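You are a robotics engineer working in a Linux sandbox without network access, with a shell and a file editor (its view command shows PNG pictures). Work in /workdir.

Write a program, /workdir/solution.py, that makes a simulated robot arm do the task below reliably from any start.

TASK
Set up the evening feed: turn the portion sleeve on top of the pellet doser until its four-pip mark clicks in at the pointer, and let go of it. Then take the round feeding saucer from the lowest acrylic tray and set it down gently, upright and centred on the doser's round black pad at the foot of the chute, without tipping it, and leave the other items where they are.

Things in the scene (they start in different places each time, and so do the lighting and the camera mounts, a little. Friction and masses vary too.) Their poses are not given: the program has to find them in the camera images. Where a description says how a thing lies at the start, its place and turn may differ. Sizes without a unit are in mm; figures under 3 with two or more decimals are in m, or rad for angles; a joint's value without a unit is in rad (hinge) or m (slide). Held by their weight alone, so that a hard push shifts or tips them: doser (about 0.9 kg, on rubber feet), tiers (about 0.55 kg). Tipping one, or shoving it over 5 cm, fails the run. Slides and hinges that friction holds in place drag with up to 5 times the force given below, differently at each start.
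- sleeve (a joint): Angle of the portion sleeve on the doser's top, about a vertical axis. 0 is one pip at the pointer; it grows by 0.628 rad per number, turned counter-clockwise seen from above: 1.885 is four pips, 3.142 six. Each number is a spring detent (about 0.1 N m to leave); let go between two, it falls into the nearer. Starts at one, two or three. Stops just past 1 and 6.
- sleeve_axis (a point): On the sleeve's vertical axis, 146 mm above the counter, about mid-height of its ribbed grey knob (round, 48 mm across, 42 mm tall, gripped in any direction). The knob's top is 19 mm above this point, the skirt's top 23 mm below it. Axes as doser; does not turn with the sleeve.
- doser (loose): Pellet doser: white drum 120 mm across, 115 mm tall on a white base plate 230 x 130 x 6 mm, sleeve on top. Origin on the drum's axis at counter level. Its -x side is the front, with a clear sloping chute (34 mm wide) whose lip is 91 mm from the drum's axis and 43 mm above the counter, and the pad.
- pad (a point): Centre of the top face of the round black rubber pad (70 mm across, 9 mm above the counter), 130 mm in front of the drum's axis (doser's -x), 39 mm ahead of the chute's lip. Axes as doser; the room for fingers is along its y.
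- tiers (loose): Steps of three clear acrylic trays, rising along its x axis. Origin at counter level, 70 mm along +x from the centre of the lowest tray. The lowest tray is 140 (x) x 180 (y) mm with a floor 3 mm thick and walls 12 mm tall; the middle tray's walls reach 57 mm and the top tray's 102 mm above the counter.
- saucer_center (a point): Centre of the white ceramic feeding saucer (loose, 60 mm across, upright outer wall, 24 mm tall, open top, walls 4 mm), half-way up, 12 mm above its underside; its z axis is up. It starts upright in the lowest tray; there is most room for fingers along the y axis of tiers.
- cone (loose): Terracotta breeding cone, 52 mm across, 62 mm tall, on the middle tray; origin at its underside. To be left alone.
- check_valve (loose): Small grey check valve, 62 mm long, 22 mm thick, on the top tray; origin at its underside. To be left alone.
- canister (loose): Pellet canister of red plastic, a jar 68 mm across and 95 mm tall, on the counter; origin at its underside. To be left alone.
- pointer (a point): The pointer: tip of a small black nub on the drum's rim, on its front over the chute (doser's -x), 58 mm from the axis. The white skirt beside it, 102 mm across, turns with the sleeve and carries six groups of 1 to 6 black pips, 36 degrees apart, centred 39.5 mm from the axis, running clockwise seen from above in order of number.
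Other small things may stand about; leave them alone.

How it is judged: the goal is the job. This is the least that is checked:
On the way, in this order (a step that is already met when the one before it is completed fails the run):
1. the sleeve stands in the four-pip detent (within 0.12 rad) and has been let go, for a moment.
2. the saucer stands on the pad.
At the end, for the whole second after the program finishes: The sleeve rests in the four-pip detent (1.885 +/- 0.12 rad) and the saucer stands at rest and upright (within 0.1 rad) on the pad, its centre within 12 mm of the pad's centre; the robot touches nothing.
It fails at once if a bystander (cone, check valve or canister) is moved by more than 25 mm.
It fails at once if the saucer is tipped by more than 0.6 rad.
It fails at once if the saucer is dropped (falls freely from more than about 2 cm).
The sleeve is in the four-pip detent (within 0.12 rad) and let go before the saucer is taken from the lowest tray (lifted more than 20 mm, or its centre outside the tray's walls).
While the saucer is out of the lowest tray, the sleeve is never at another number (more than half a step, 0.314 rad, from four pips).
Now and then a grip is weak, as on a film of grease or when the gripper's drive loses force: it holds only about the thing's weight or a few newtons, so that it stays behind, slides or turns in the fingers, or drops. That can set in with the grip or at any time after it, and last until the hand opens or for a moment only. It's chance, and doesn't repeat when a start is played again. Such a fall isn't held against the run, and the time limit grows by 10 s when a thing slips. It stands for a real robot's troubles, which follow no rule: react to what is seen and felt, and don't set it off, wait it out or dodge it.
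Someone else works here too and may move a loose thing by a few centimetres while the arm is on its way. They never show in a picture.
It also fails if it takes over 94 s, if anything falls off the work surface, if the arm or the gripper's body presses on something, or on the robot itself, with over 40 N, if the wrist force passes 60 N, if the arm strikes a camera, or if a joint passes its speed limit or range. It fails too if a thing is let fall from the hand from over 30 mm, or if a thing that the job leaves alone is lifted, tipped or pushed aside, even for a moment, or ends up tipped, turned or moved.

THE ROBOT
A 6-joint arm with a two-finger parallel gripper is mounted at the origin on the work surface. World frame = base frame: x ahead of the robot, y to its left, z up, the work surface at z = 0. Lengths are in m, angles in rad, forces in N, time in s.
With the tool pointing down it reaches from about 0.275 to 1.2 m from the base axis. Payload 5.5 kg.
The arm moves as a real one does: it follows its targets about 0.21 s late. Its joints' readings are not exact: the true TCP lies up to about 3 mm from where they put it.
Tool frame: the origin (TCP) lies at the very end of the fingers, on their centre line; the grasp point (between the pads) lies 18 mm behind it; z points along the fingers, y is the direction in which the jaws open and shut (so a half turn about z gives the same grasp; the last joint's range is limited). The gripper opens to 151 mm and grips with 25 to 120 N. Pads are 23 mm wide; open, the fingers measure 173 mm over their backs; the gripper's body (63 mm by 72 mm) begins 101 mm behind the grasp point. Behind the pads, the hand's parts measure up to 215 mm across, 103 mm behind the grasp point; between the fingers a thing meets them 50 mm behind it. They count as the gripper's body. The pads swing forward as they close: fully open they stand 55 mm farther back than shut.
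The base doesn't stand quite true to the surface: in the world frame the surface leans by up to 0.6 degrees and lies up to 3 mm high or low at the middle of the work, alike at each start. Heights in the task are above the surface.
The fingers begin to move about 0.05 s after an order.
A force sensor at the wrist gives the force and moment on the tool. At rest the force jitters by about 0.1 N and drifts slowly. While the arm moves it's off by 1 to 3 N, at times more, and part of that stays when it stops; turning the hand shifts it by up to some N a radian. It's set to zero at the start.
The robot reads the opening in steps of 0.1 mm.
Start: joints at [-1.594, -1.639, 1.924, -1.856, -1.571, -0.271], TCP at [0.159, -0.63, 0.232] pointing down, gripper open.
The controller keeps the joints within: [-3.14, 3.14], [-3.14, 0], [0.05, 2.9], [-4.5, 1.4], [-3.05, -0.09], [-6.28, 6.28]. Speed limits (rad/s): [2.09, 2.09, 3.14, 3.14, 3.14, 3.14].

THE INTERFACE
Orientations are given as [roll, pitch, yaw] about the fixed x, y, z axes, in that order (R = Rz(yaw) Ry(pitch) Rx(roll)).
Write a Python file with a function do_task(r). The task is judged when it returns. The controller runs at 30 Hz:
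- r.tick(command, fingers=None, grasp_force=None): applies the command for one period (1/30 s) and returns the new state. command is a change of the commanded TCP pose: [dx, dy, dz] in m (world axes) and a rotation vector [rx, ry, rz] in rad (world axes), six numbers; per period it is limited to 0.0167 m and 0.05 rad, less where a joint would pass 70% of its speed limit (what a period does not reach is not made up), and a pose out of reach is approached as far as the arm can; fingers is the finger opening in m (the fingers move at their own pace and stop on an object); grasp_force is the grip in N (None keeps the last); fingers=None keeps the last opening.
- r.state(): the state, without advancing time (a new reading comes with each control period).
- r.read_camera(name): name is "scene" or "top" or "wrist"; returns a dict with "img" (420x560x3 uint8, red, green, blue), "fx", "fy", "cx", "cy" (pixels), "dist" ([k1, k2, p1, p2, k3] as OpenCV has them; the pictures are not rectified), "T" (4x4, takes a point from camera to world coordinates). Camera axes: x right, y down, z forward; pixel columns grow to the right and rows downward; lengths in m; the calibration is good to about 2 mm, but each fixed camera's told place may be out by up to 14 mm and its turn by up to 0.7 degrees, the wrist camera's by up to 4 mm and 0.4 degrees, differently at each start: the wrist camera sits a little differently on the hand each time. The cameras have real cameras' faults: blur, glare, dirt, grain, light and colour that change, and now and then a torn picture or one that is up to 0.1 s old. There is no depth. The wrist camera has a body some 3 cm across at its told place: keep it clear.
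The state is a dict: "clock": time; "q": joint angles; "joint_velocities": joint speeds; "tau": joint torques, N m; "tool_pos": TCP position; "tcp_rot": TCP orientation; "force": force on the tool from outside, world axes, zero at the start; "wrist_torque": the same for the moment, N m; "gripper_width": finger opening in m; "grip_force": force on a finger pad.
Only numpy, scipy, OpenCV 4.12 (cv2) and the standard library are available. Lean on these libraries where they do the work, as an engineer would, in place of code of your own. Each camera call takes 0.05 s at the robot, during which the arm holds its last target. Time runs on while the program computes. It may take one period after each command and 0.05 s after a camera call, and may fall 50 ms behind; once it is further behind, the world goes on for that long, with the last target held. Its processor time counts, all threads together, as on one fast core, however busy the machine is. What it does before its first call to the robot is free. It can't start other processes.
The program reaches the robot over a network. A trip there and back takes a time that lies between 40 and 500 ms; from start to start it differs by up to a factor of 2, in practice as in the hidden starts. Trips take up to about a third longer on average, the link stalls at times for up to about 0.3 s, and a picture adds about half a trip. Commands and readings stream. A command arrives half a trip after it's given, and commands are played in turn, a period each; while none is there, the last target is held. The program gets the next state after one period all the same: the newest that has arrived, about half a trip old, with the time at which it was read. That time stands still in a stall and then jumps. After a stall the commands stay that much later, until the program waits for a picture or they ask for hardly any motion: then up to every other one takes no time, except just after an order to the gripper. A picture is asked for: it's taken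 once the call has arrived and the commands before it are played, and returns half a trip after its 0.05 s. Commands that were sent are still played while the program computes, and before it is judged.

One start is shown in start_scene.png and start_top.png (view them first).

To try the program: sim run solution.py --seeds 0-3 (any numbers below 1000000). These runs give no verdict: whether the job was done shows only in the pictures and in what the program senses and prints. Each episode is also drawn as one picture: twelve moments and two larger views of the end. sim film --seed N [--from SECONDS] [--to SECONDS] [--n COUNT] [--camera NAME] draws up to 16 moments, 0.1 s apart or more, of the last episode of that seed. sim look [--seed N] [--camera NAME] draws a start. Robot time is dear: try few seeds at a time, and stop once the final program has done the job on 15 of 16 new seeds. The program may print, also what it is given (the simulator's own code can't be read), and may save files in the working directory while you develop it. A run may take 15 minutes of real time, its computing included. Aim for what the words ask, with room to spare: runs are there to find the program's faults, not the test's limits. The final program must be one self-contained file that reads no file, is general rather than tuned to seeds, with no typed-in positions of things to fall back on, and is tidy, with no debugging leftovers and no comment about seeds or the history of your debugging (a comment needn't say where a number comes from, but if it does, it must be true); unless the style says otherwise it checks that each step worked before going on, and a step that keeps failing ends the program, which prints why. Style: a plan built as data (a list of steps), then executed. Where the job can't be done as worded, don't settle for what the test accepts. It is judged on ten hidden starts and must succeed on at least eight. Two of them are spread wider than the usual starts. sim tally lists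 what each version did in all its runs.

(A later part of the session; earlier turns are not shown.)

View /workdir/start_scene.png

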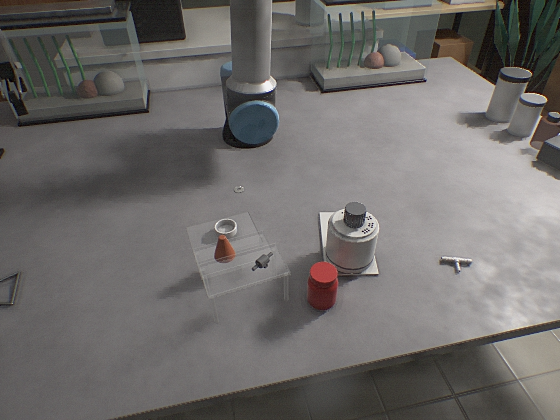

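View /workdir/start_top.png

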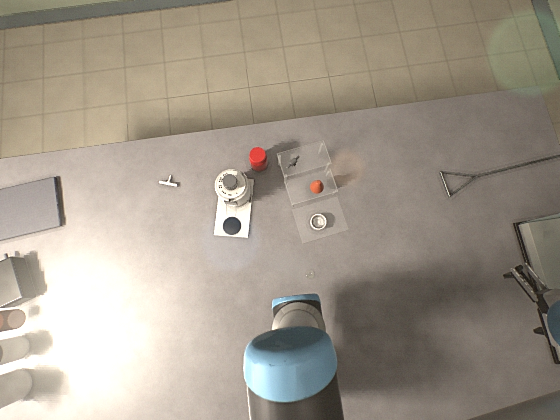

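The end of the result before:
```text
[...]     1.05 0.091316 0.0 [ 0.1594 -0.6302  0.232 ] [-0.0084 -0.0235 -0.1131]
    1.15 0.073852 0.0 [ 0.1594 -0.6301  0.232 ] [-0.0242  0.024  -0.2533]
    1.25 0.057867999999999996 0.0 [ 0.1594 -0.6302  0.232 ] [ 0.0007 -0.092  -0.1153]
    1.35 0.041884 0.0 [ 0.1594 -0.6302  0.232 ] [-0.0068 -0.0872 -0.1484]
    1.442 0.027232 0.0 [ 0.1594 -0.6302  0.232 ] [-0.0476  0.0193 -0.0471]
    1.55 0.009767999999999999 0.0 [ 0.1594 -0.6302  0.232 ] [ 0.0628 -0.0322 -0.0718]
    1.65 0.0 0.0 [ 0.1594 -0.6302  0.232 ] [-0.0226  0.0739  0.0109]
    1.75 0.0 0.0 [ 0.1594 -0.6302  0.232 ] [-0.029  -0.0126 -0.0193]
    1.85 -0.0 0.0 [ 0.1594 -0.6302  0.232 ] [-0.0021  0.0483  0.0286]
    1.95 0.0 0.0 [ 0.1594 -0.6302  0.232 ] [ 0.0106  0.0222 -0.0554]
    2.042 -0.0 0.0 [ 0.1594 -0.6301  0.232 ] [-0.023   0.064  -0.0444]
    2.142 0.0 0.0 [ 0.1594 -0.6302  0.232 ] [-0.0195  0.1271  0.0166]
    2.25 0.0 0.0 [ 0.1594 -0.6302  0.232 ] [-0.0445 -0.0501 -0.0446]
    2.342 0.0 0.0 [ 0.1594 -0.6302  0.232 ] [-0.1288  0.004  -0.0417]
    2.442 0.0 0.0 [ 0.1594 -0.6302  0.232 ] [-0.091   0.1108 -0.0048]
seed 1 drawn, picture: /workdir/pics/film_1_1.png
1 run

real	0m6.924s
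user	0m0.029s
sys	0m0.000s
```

```bash
cd /workdir; mkdir -p looks; for s in $(seq 0 29); do f=$(sim look --seed $s --camera wrist | awk '{print $2}'); cp $f looks/w$s.png; done; python3 -c "
import cv2,numpy as np
ims=[cv2.putText(cv2.resize(cv2.imread(f'looks/w{i}.png'),None,fx=.55,fy=.55,interpolation=cv2.INTER_AREA),str(i),(120,30),0,1,(0,0,255),2) for i in range(30)]
cv2.imwrite('m.png',np.vstack([np.hstack(ims[i*5:i*5+5]) for i in range(6)]))"
```

View /workdir/m.png

View /workdir/pics/film_1_1.png

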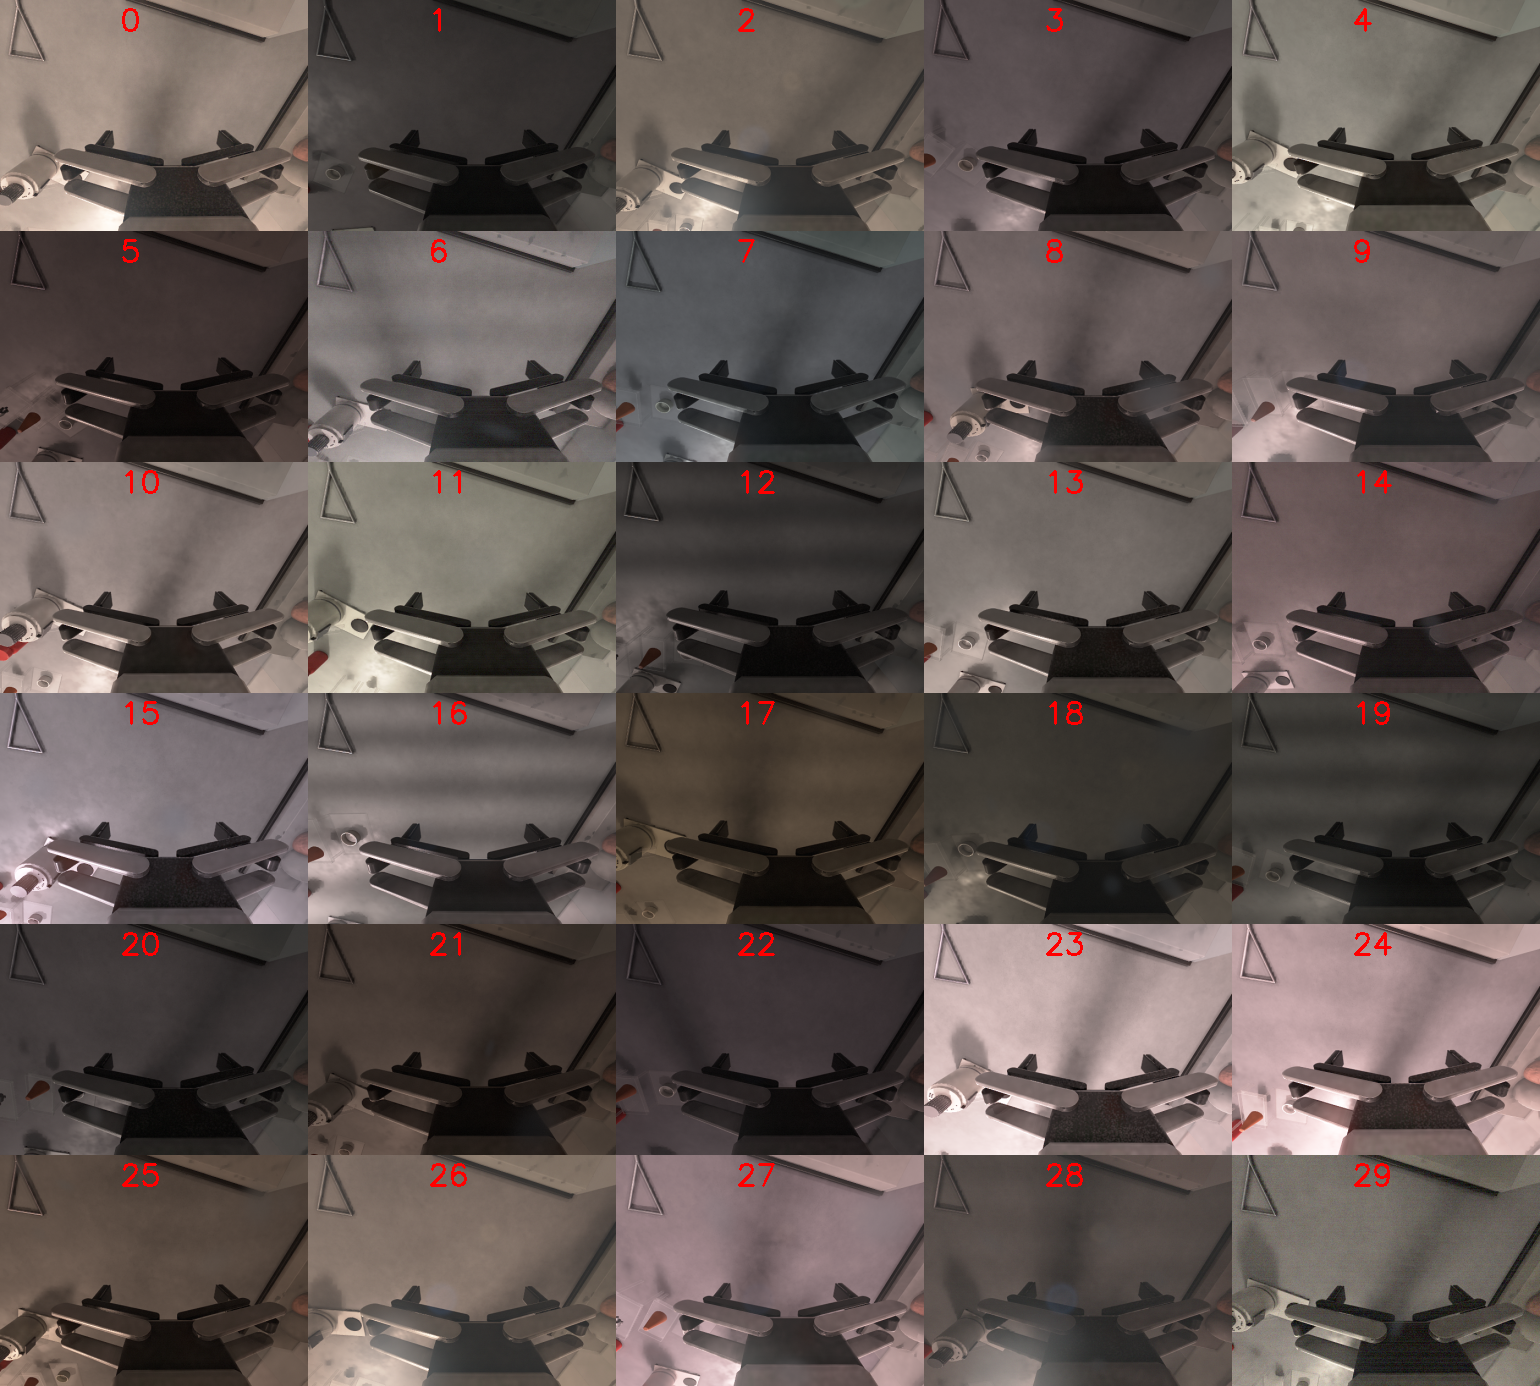

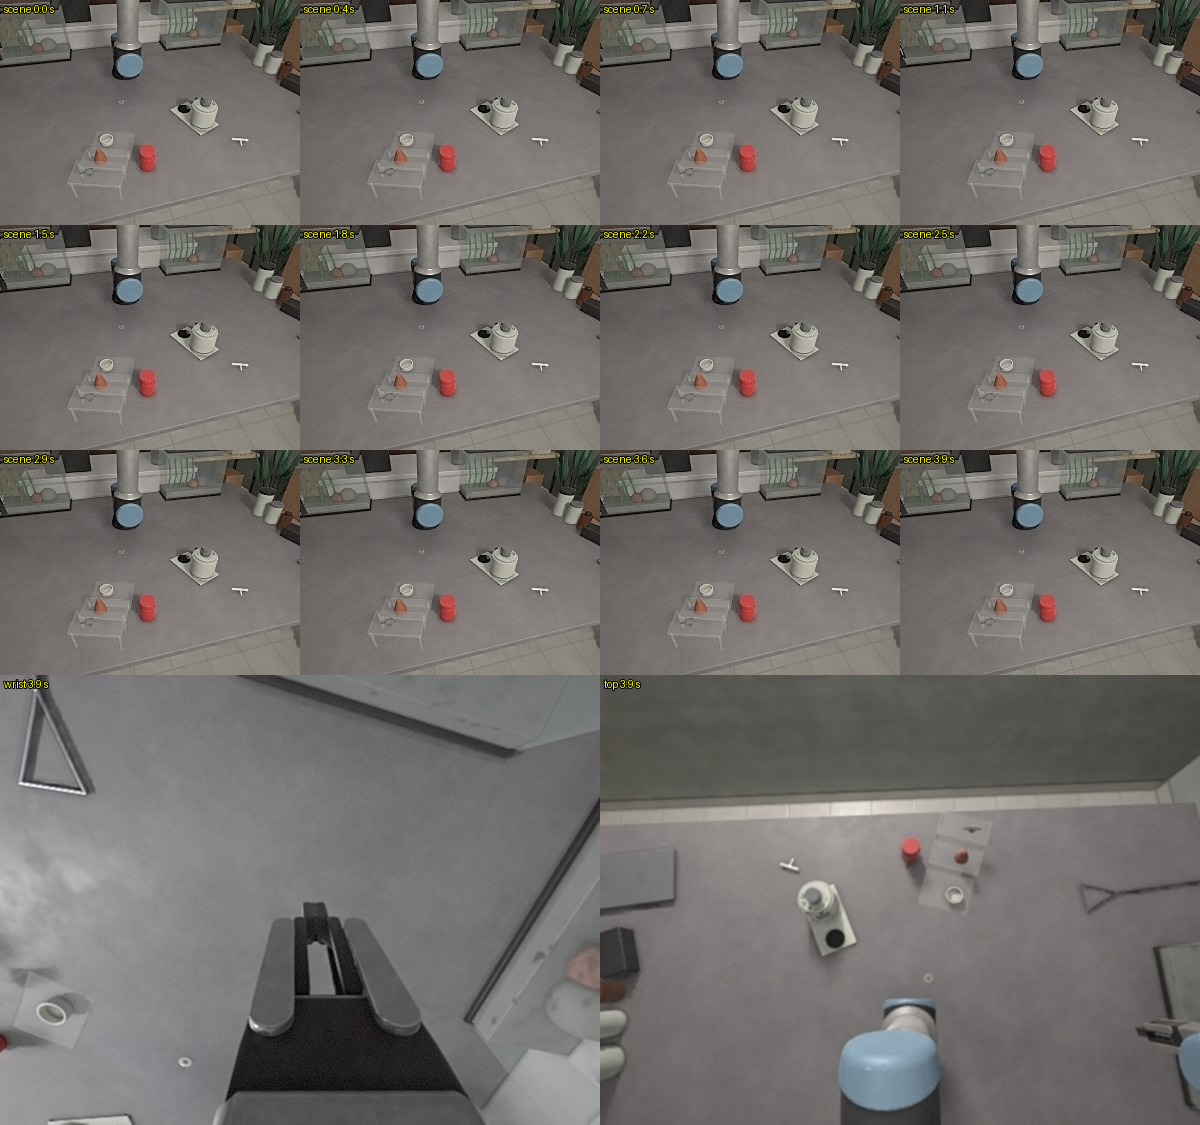

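```bash
cd /workdir; cat > p1.py <<'E'
import numpy as np, cv2, pickle
from scipy.spatial.transform import Rotation as Rot
np.set_printoptions(precision=4,suppress=True)
def ortho(c,z,xs,ys):
    X,Y=np.meshgrid(xs,ys,indexing='ij'); P=np.stack([X,Y,X*0+z],-1)
    p=(P-c['T'][:3,3])@c['T'][:3,:3]
    return cv2.remap(c['img'],(p[...,0]/p[...,2]*c['fx']+c['cx']).astype('f4'),(p[...,1]/p[...,2]*c['fy']+c['cy']).astype('f4'),1).astype('f4')
def ker(a,b):
    y,x=np.mgrid[-20:21,-20:21]*3; d=np.hypot(x,y); k=((d>=a)&(d<b)).astype('f4'); return k/k.sum()
def do_task(r):
    log=[]
    def snap(n,tag):
        c=r.read_camera(n); c['state']=r.state(); c['tag']=tag; log.append(c); return c
    top=snap('top','top'); snap('scene','scene')
    xs=np.arange(.33,.85,.003); ys=np.arange(-.45,.45,.003)
    at=lambda m:(lambda i:np.array([xs[i[0]],ys[i[1]]]))(np.unravel_index(m.argmax(),m.shape))
    X,Y=np.meshgrid(xs,ys,indexing='ij')
    g=ortho(top,.009,xs,ys).max(-1); pad=at(cv2.filter2D(g,-1,ker(37,46)-ker(0,32)))
    g=ortho(top,.15,xs,ys).max(-1); knob=at(cv2.filter2D(g,-1,ker(30,50)-ker(0,22))-999*((abs(np.hypot(X-pad[0],Y-pad[1])-.13)>.008)|(X<pad[0]+.08)))
    c=ortho(top,.07,xs,ys); red=cv2.GaussianBlur(c[...,0]-c[...,2],(0,0),3); a=at(red); b=at(red-999*(np.hypot(X-a[0],Y-a[1])<.08))
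    cone=a if a[0]<b[0] else b
    print(pad,knob,cone)
    yaw=[r.state()['tcp_rot'][2]]
    def go(p,y,w=None):
        s=r.state(); p0=np.array(s['tool_pos']); d=np.array(p)-p0; dy=y-yaw[0]; yaw[0]=y
        n=int(max(np.linalg.norm(d)/.28,abs(dy)/.85,.4)*30)
        for u in np.diff(.5-.5*np.cos(np.linspace(0,np.pi,n+1))): r.tick([*(d*u),0,0,dy*u],fingers=w)
        tr=[]
        for i in range(18): s=r.tick([0]*6); tr.append(np.linalg.norm(s['tool_pos']-p)*1e3)
        print(s['clock'],np.round(tr[::3],1),s['tcp_rot'],s['q'],s['force'],s['wrist_torque'])
    th=np.arctan2(*(knob-pad)[::-1])
    go([*pad,.30],-np.pi,.151); snap('wrist','over')
    go([*knob,.18],th-np.pi); snap('wrist','knob0')
    go([*knob,.18],th-np.pi-1); snap('wrist','knob-')
    go([*knob,.18],th-np.pi+1,.09); snap('wrist','knob+')
    go([*pad,.18],th-np.pi); 
    go([*pad,.09],th-np.pi); snap('wrist','pad')
    go([*pad,.2],th-np.pi); 
    s=cone-[.11,0]
    go([*s,.2],-np.pi,.151); snap('wrist','sau_hi')
    go([*s,.12],-np.pi,.09); snap('wrist','sau_lo')
    pickle.dump(log,open('data/p1_%d.pkl'%(abs(top['T'][0,3])*1e5),'wb'))
E
sim run p1.py --seeds 1,9,11,18; ls -tr data
```

```text
seed 1: ran (20.07 s)
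  peaks (forces smoothed over 0.04 s; joint_speed as a share of its limit): {'wrist_N': 2.47, 'joint_speed': 0.65}
  printed:
    [0.462 0.258] [0.579 0.297] [ 0.729 -0.192]
    4.275 [24.1 11.7  5.5  2.6  1.   0.4] [ 3.1416 -0.     -3.1411] [ 0.1738 -1.8821  1.9958 -1.6845 -1.5708  3.3149] [-4.2518  1.2478 -0.1677] [0.0236 0.0321 0.0022]
    5.675 [76.8 48.4 20.6  9.   3.6  1.5] [ 3.1416 -0.0002 -2.8219] [ 0.2031 -1.609   1.9914 -1.953  -1.5708  3.025 ] [-3.7692  0.6398 -0.0929] [ 0.008   0.02   -0.0133]
    7.675 [0.1 0.1 0.1 0.1 0.1 0.1] [3.1416 0.     2.465 ] [ 0.2033 -1.6072  1.9911 -1.9548 -1.5708  4.0215] [-4.4435  3.0581  0.0739] [0.0278 0.0394 0.0267]
    10.8167 [0. 0. 0. 0. 0. 0.] [ 3.1416  0.     -1.8208] [ 0.2033 -1.6074  1.9912 -1.9547 -1.5708  2.0241] [-1.201  -0.3916  0.0291] [ 0.0066  0.0222 -0.0164]
    12.8 [19.8  9.4  4.6  2.   0.8  0.3] [ 3.1416  0.     -2.8183] [ 0.1743 -1.8302  2.1763 -1.9169 -1.5708  2.9926] [-3.7834  0.5633  0.1468] [ 0.0197  0.0375 -0.0201]
    13.7917 [59.3 35.9 15.7  6.8  2.8  1.2] [ 3.1416 -0.0002 -2.8199] [ 0.1742 -1.7515  2.2915 -2.1106 -1.5708  2.994 ] [-3.5901  0.5772 -0.2924] [ 0.0138  0.0246 -0.0138]
    15.0083 [74.9 45.6 20.5  8.9  3.8  1.7] [-3.1416  0.0002 -2.8199] [ 0.1742 -1.8424  2.1499 -1.8785 -1.5708  2.9941] [-3.7717  0.1591  0.1457] [ 0.0135  0.043  -0.0048]
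    17.3167 [44.4 24.4 11.6  5.5  2.5  1.3] [ 3.1416 -0.     -3.1413] [-0.5722 -1.6258  1.9695 -1.9145 -1.5708  2.5691] [-4.1961  1.2039 -0.1056] [ 0.0049  0.0223 -0.0036]
    18.525 [57.  34.2 15.2  6.5  2.7  1.1] [ 3.1415 -0.0001  3.1416] [-0.5727 -1.5656  2.0652 -2.0702 -1.5708  2.5689] [-4.3785  1.3102  0.1108] [0.0154 0.0265 0.0026]
seed 9: stopped at 14.40 s: the force at the wrist passed 60 N (14.4 s)
  peaks (forces smoothed over 0.04 s; joint_speed as a share of its limit): {'wrist_N': 64.84, 'joint_speed': 0.64}; upsets: ['doser was moved 22 mm at 14.1 s']
  printed:
    [0.48 0.3 ] [0.573 0.219] [ 0.558 -0.198]
    4.5333 [27.2 15.5  7.7  3.2  1.4  0.6] [-3.1416 -0.     -3.1408] [ 0.2456 -1.8138  1.9478 -1.7047 -1.5708  3.3864] [-2.6745 -1.0535 -0.0991] [ 0.0314 -0.0076 -0.0505]
    6.2583 [59.5 36.5 22.   8.7  4.   1.3] [-3.1415 -0.0001  2.4289] [ 0.0783 -1.6734  2.0509 -1.948  -1.5708  3.9325] [-3.0988 -0.1866 -0.2975] [-0.0015 -0.0196 -0.0644]
    8.275 [0.1 0.1 0.1 0.1 0.1 0.1] [ 3.1416 -0.      1.4291] [ 0.0774 -1.6726  2.0513 -1.9496 -1.5708  4.9315] [-3.1519  1.416  -0.1591] [-0.     -0.0051 -0.0572]
    11.5083 [0. 0. 0. 0. 0. 0.] [-3.1416  0.     -2.8597] [ 0.0775 -1.6727  2.0513 -1.9494 -1.5708  2.9371] [-2.1063 -1.3655  0.0336] [ 0.0184  0.0049 -0.0451]
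    13.5583 [37.8 24.6 14.   6.8  3.2  1.3] [ 3.1416 -0.      2.4314] [ 0.2451 -1.759   2.1232 -1.935  -1.5708  4.0968] [-3.3908 -0.2102 -0.3075] [ 0.0356  0.0083 -0.0665]
seed 11: ran (18.47 s)
  peaks (forces smoothed over 0.04 s; joint_speed as a share of its limit): {'wrist_N': 2.76, 'joint_speed': 0.62}
  printed:
    [ 0.513 -0.246] [ 0.63  -0.288] [ 0.522 -0.222]
    3.2083 [42.4 25.1 12.9  5.5  2.5  1.4] [-3.1416  0.     -3.1386] [-0.7594 -1.8085  1.9439 -1.7063 -1.5708  2.3792] [-0.9675  1.45   -0.0092] [ 0.021  -0.017  -0.0195]
    4.7333 [154.  135.5  99.7  63.1  30.9  13.9] [ 3.1412 -0.001   2.8158] [-0.6863 -1.5509  1.9232 -1.942  -1.5708  2.781 ] [-0.4451  1.812  -0.9635] [-0.0431 -0.1334 -0.0231]
    6.825 [0.4 0.5 0.5 0.6 0.6 0.6] [ 3.1416 -0.      1.8002] [-0.6824 -1.5355  1.9201 -1.9554 -1.5708  3.8006] [ 0.4222  2.416  -0.0617] [ 0.006   0.0099 -0.016 ]
    10.0417 [0. 0. 0. 0. 0. 0.] [ 3.1416 -0.     -2.4882] [-0.6827 -1.5364  1.9203 -1.9547 -1.5708  1.8056] [-1.2527  0.9927  0.2135] [ 0.0082 -0.0003 -0.0141]
    12.1083 [32.1 17.3 10.7  4.3  2.2  0.8] [-3.1416  0.      2.8007] [-0.7576 -1.7532  2.1186 -1.9363 -1.5708  2.7249] [-0.5925  1.9963  0.3105] [-0.0019  0.0077 -0.0212]
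    13.0833 [78.2 59.1 31.9 15.6  6.8  2.8] [ 3.1414 -0.0004  2.7969] [-0.7583 -1.6774  2.2281 -2.121  -1.5708  2.728 ] [-0.9192  1.9716 -0.0317] [-0.0044  0.0097 -0.0214]
    14.475 [98.7 72.7 47.  19.7  8.   3.6] [-3.1414  0.0004  2.7969] [-0.758  -1.7654  2.0946 -1.9004 -1.5708  2.7283] [-0.7165  2.0199  0.368 ] [ 0.004   0.0093 -0.02  ]
    15.4667 [91.6 69.9 36.7 36.7  8.2  3.8] [-3.1415  0.0001  3.1346] [-0.8728 -1.9662  2.2229 -1.8276 -1.5708  2.2758] [-1.2313  1.4986 -0.075 ] [ 0.0103  0.0554 -0.015 ]
    16.7583 [68.9 44.2 25.9 14.5  4.7  1.8] [ 3.1414 -0.0001 -3.1416] [-0.8754 -1.9113  2.3411 -2.0004 -1.5708  2.2662] [-1.1641  1.7053 -0.0564] [-0.0064  0.0031 -0.0255]
seed 18: ran (20.97 s)
  peaks (forces smoothed over 0.04 s; joint_speed as a share of its limit): {'wrist_N': 3.14, 'joint_speed': 0.63}; upsets: ['doser was moved 35 mm at 5.7 s']
  printed:
    [0.474 0.366] [0.588 0.315] [ 0.615 -0.171]
    4.7333 [54.6 34.7 21.4 11.6  5.9  2.6] [-3.1416 -0.     -3.139 ] [ 0.3608 -1.7561  1.9034 -1.7181 -1.5708  3.4998] [ 2.3228  0.354  -0.3091] [ 0.0486 -0.0029  0.0668]
    6.1583 [82.1 47.8 23.1 10.2  4.6  2.3] [-3.1415 -0.0002  2.7235] [ 0.2289 -1.5804  1.9636 -1.9539 -1.5708  3.7885] [ 2.7055 -0.1511 -0.098 ] [-0.0032 -0.0026  0.0883]
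    8.1833 [0.1 0.1 0.1 0.1 0.1 0.1] [3.1416 0.     1.7229] [ 0.2278 -1.5794  1.9641 -1.9555 -1.5708  4.7881] [ 2.6277 -1.2962  0.09  ] [-0.0018  0.0209  0.0964]
    11.3417 [0. 0. 0. 0. 0. 0.] [-3.1416  0.     -2.5637] [ 0.2279 -1.5795  1.964  -1.9554 -1.5708  2.7917] [ 1.5925  0.6863 -0.0195] [0.0067 0.0084 0.0438]
    13.3583 [22.9 13.4  6.   2.8  1.1  0.5] [3.1416 0.     2.7231] [ 0.3624 -1.6986  2.0737 -1.9459 -1.5708  3.9225] [ 2.763  -0.2011 -0.0619] [0.015  0.0173 0.0922]
    14.3583 [70.9 48.6 23.5 11.9  4.7  1.9] [-3.1414 -0.0002  2.721 ] [ 0.363  -1.622   2.1802 -2.1287 -1.5708  3.9252] [ 2.8251 -0.1878 -0.0514] [0.0116 0.0138 0.1018]
    15.6167 [89.  54.8 25.8 11.4  5.2  2.1] [3.1414 0.0002 2.721 ] [ 0.3627 -1.7108  2.0492 -1.9095 -1.5708  3.925 ] [ 2.8083 -0.0732 -0.1141] [0.003  0.0251 0.0954]
    18.125 [40.5 22.2  9.9  4.4  2.2  1.3] [ 3.1416 -0.      3.1412] [-0.6586 -1.8364  2.1417 -1.876  -1.5708  2.4834] [2.5422 0.348  0.1993] [ 0.0056 -0.0007  0.0757]
    19.35 [58.9 36.2 19.   7.9  3.1  1.4] [ 3.1415 -0.0002 -3.1416] [-0.659  -1.7744  2.2487 -2.0449 -1.5708  2.4825] [2.4918 0.2727 0.017 ] [ 0.0037 -0.0026  0.0747]
seed 1 drawn, picture: /workdir/pics/film_5_1.png
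seed 9 drawn, picture: /workdir/pics/film_5_9.png
seed 11 drawn, picture: /workdir/pics/film_5_11.png
seed 18 drawn, picture: /workdir/pics/film_5_18.png
4 run
p1_31030.pkl
p1_30263.pkl
p1_33036.pkl
```

```bash
cd /workdir; python3 -c "
import cv2,numpy as np,pickle,glob
rows=[]
for f in sorted(glob.glob('data/p1*')):
    L=pickle.load(open(f,'rb')); print(f,[(c['fx'],c['dist']) for c in L[:3]])
    rows.append(np.vstack([c['img'] for c in L if c['tag'] in ('over','knob0','knob+','pad','sau_lo')]))
cv2.imwrite('m.png',np.hstack(rows))"
```

View /workdir/m.png

```text
data/p1_30263.pkl [(334.5125, array([0., 0., 0., 0., 0.])), (398.3, array([-0.,  0.,  0.,  0.,  0.])), (234.94916666666668, array([0., 0., 0., 0., 0.]))]
data/p1_31030.pkl [(334.5125, array([0., 0., 0., 0., 0.])), (398.3, array([-0.,  0.,  0.,  0.,  0.])), (234.94916666666668, array([0., 0., 0., 0., 0.]))]
data/p1_33036.pkl [(334.5125, array([0., 0., 0., 0., 0.])), (398.3, array([-0.,  0.,  0.,  0.,  0.])), (234.94916666666668, array([0., 0., 0., 0., 0.]))]
```

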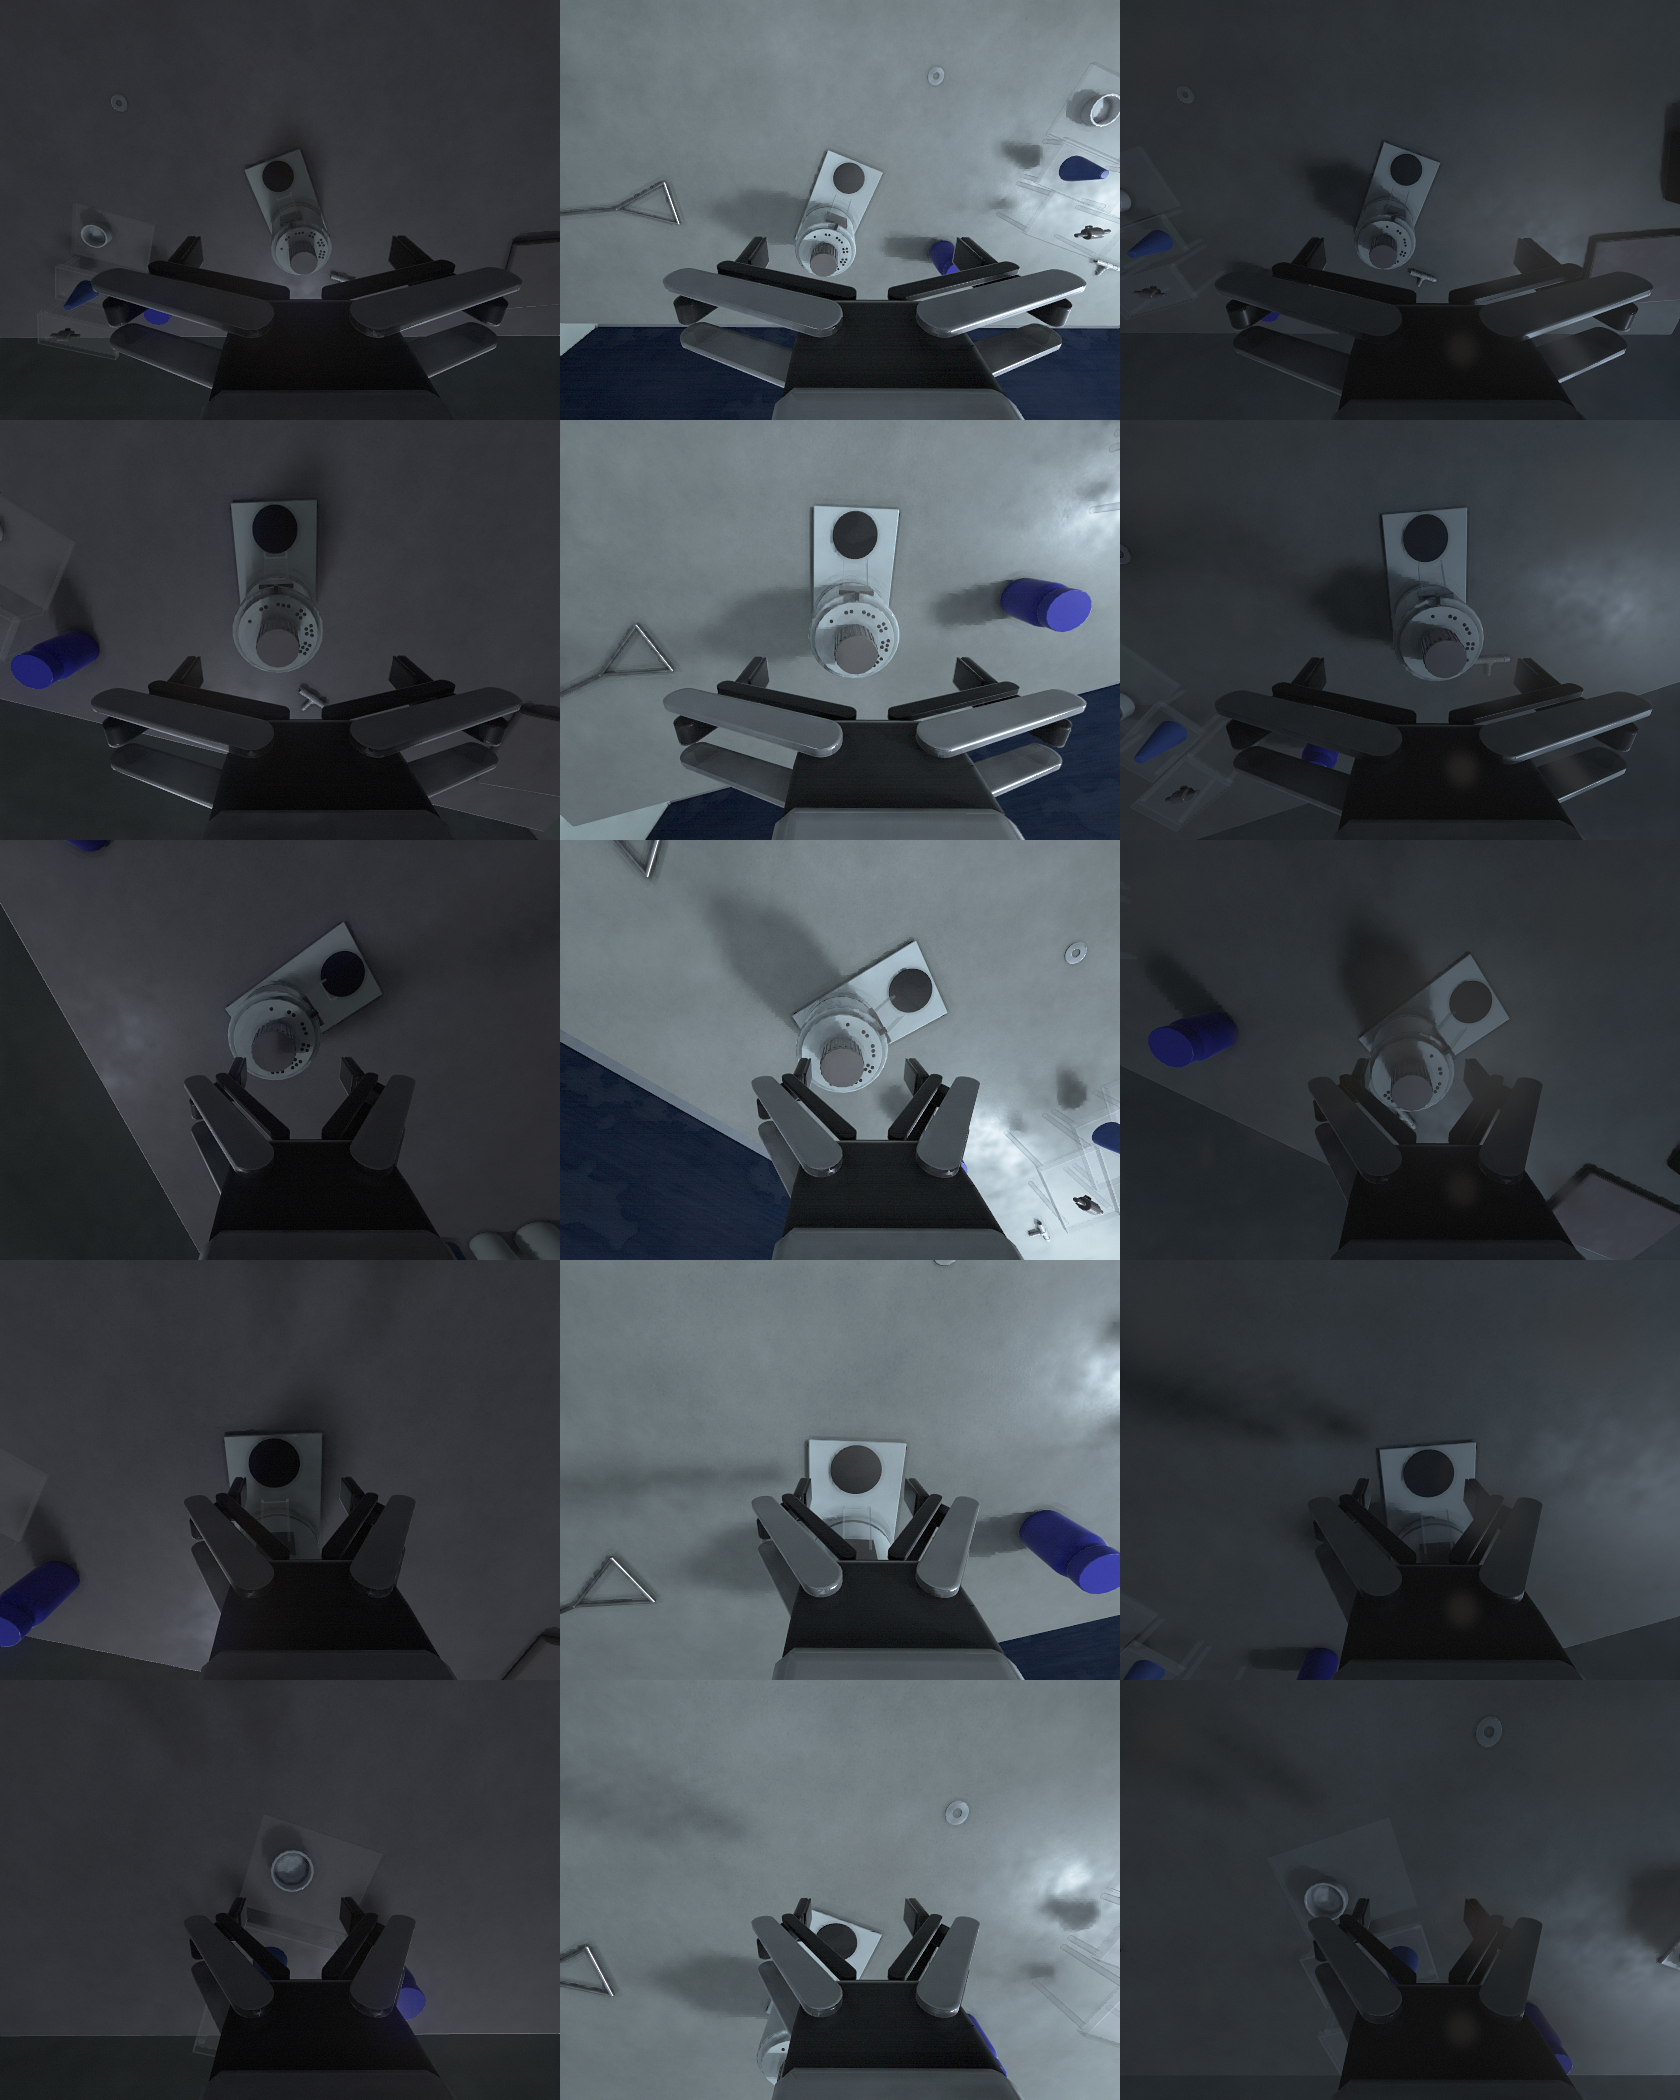

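```bash
cd /workdir; cat > v1.py <<'E'
import cv2,numpy as np,pickle,glob
from p1 import ortho
rows=[]
def nm(a):
    a=a.mean(-1); lo,hi=np.percentile(a,[1,99.8]); return np.clip((a-lo)/(hi-lo)*255,0,255).astype('u1')
for f in sorted(glob.glob('data/p1*')):
    L={c['tag']:c for c in pickle.load(open(f,'rb'))}
    row=[]
    for tag,z,h in (('knob0',.123,.075),('knob-',.123,.075),('sau_hi',.012,.2)):
        c=L[tag];p=c['state']['tool_pos']; u=np.linspace(h,-h,560)
        row.append(nm(ortho(c,z,p[0]+u,p[1]+u)))
    rows.append(np.hstack(row))
    from scipy.spatial.transform import Rotation as Rot
    for c in list(L.values())[2:]:
        s=c['state'];T=np.eye(4); T[:3,:3]=Rot.from_euler('xyz',s['tcp_rot']).as_matrix(); T[:3,3]=s['tool_pos']
        M=np.linalg.inv(T)@c['T']; print(c['tag'],M[:3,3].round(4),Rot.from_matrix(M[:3,:3]).as_rotvec().round(4))
cv2.imwrite('m.png',np.vstack(rows))
E
python3 v1.py
```

View /workdir/m.png

```text
over [ 0.0907 -0.016  -0.2228] [-0.2705 -0.2695  1.553 ]
knob0 [ 0.0908 -0.0159 -0.2229] [-0.2704 -0.2696  1.5534]
knob- [ 0.0907 -0.016  -0.2228] [-0.2705 -0.2695  1.5527]
knob+ [ 0.0907 -0.016  -0.2228] [-0.2704 -0.2696  1.5533]
pad [ 0.0907 -0.016  -0.2229] [-0.2704 -0.2695  1.5531]
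sau_hi [ 0.0907 -0.0159 -0.2228] [-0.2705 -0.2696  1.553 ]
sau_lo [ 0.0907 -0.016  -0.2229] [-0.2705 -0.2695  1.553 ]
over [ 0.0907 -0.0161 -0.2228] [-0.2705 -0.2695  1.5528]
knob0 [ 0.0914 -0.0162 -0.2236] [-0.2706 -0.2689  1.5506]
knob- [ 0.0906 -0.016  -0.2228] [-0.2705 -0.2695  1.5526]
knob+ [ 0.0907 -0.016  -0.2228] [-0.2704 -0.2696  1.5534]
pad [ 0.0906 -0.016  -0.2229] [-0.2705 -0.2695  1.5531]
sau_hi [ 0.0904 -0.016  -0.2228] [-0.2704 -0.2697  1.5541]
sau_lo [ 0.0906 -0.016  -0.2229] [-0.2705 -0.2695  1.553 ]
over [ 0.0907 -0.0163 -0.2228] [-0.2705 -0.2694  1.5525]
knob0 [ 0.0908 -0.016  -0.2229] [-0.2705 -0.2695  1.5525]
knob- [ 0.0906 -0.016  -0.2228] [-0.2705 -0.2695  1.5527]
knob+ [ 0.0907 -0.016  -0.2228] [-0.2705 -0.2696  1.5533]
pad [ 0.0906 -0.016  -0.223 ] [-0.2704 -0.2695  1.5531]
sau_hi [ 0.0907 -0.0159 -0.2228] [-0.2704 -0.2696  1.5532]
sau_lo [ 0.0906 -0.016  -0.2229] [-0.2705 -0.2695  1.5531]
```

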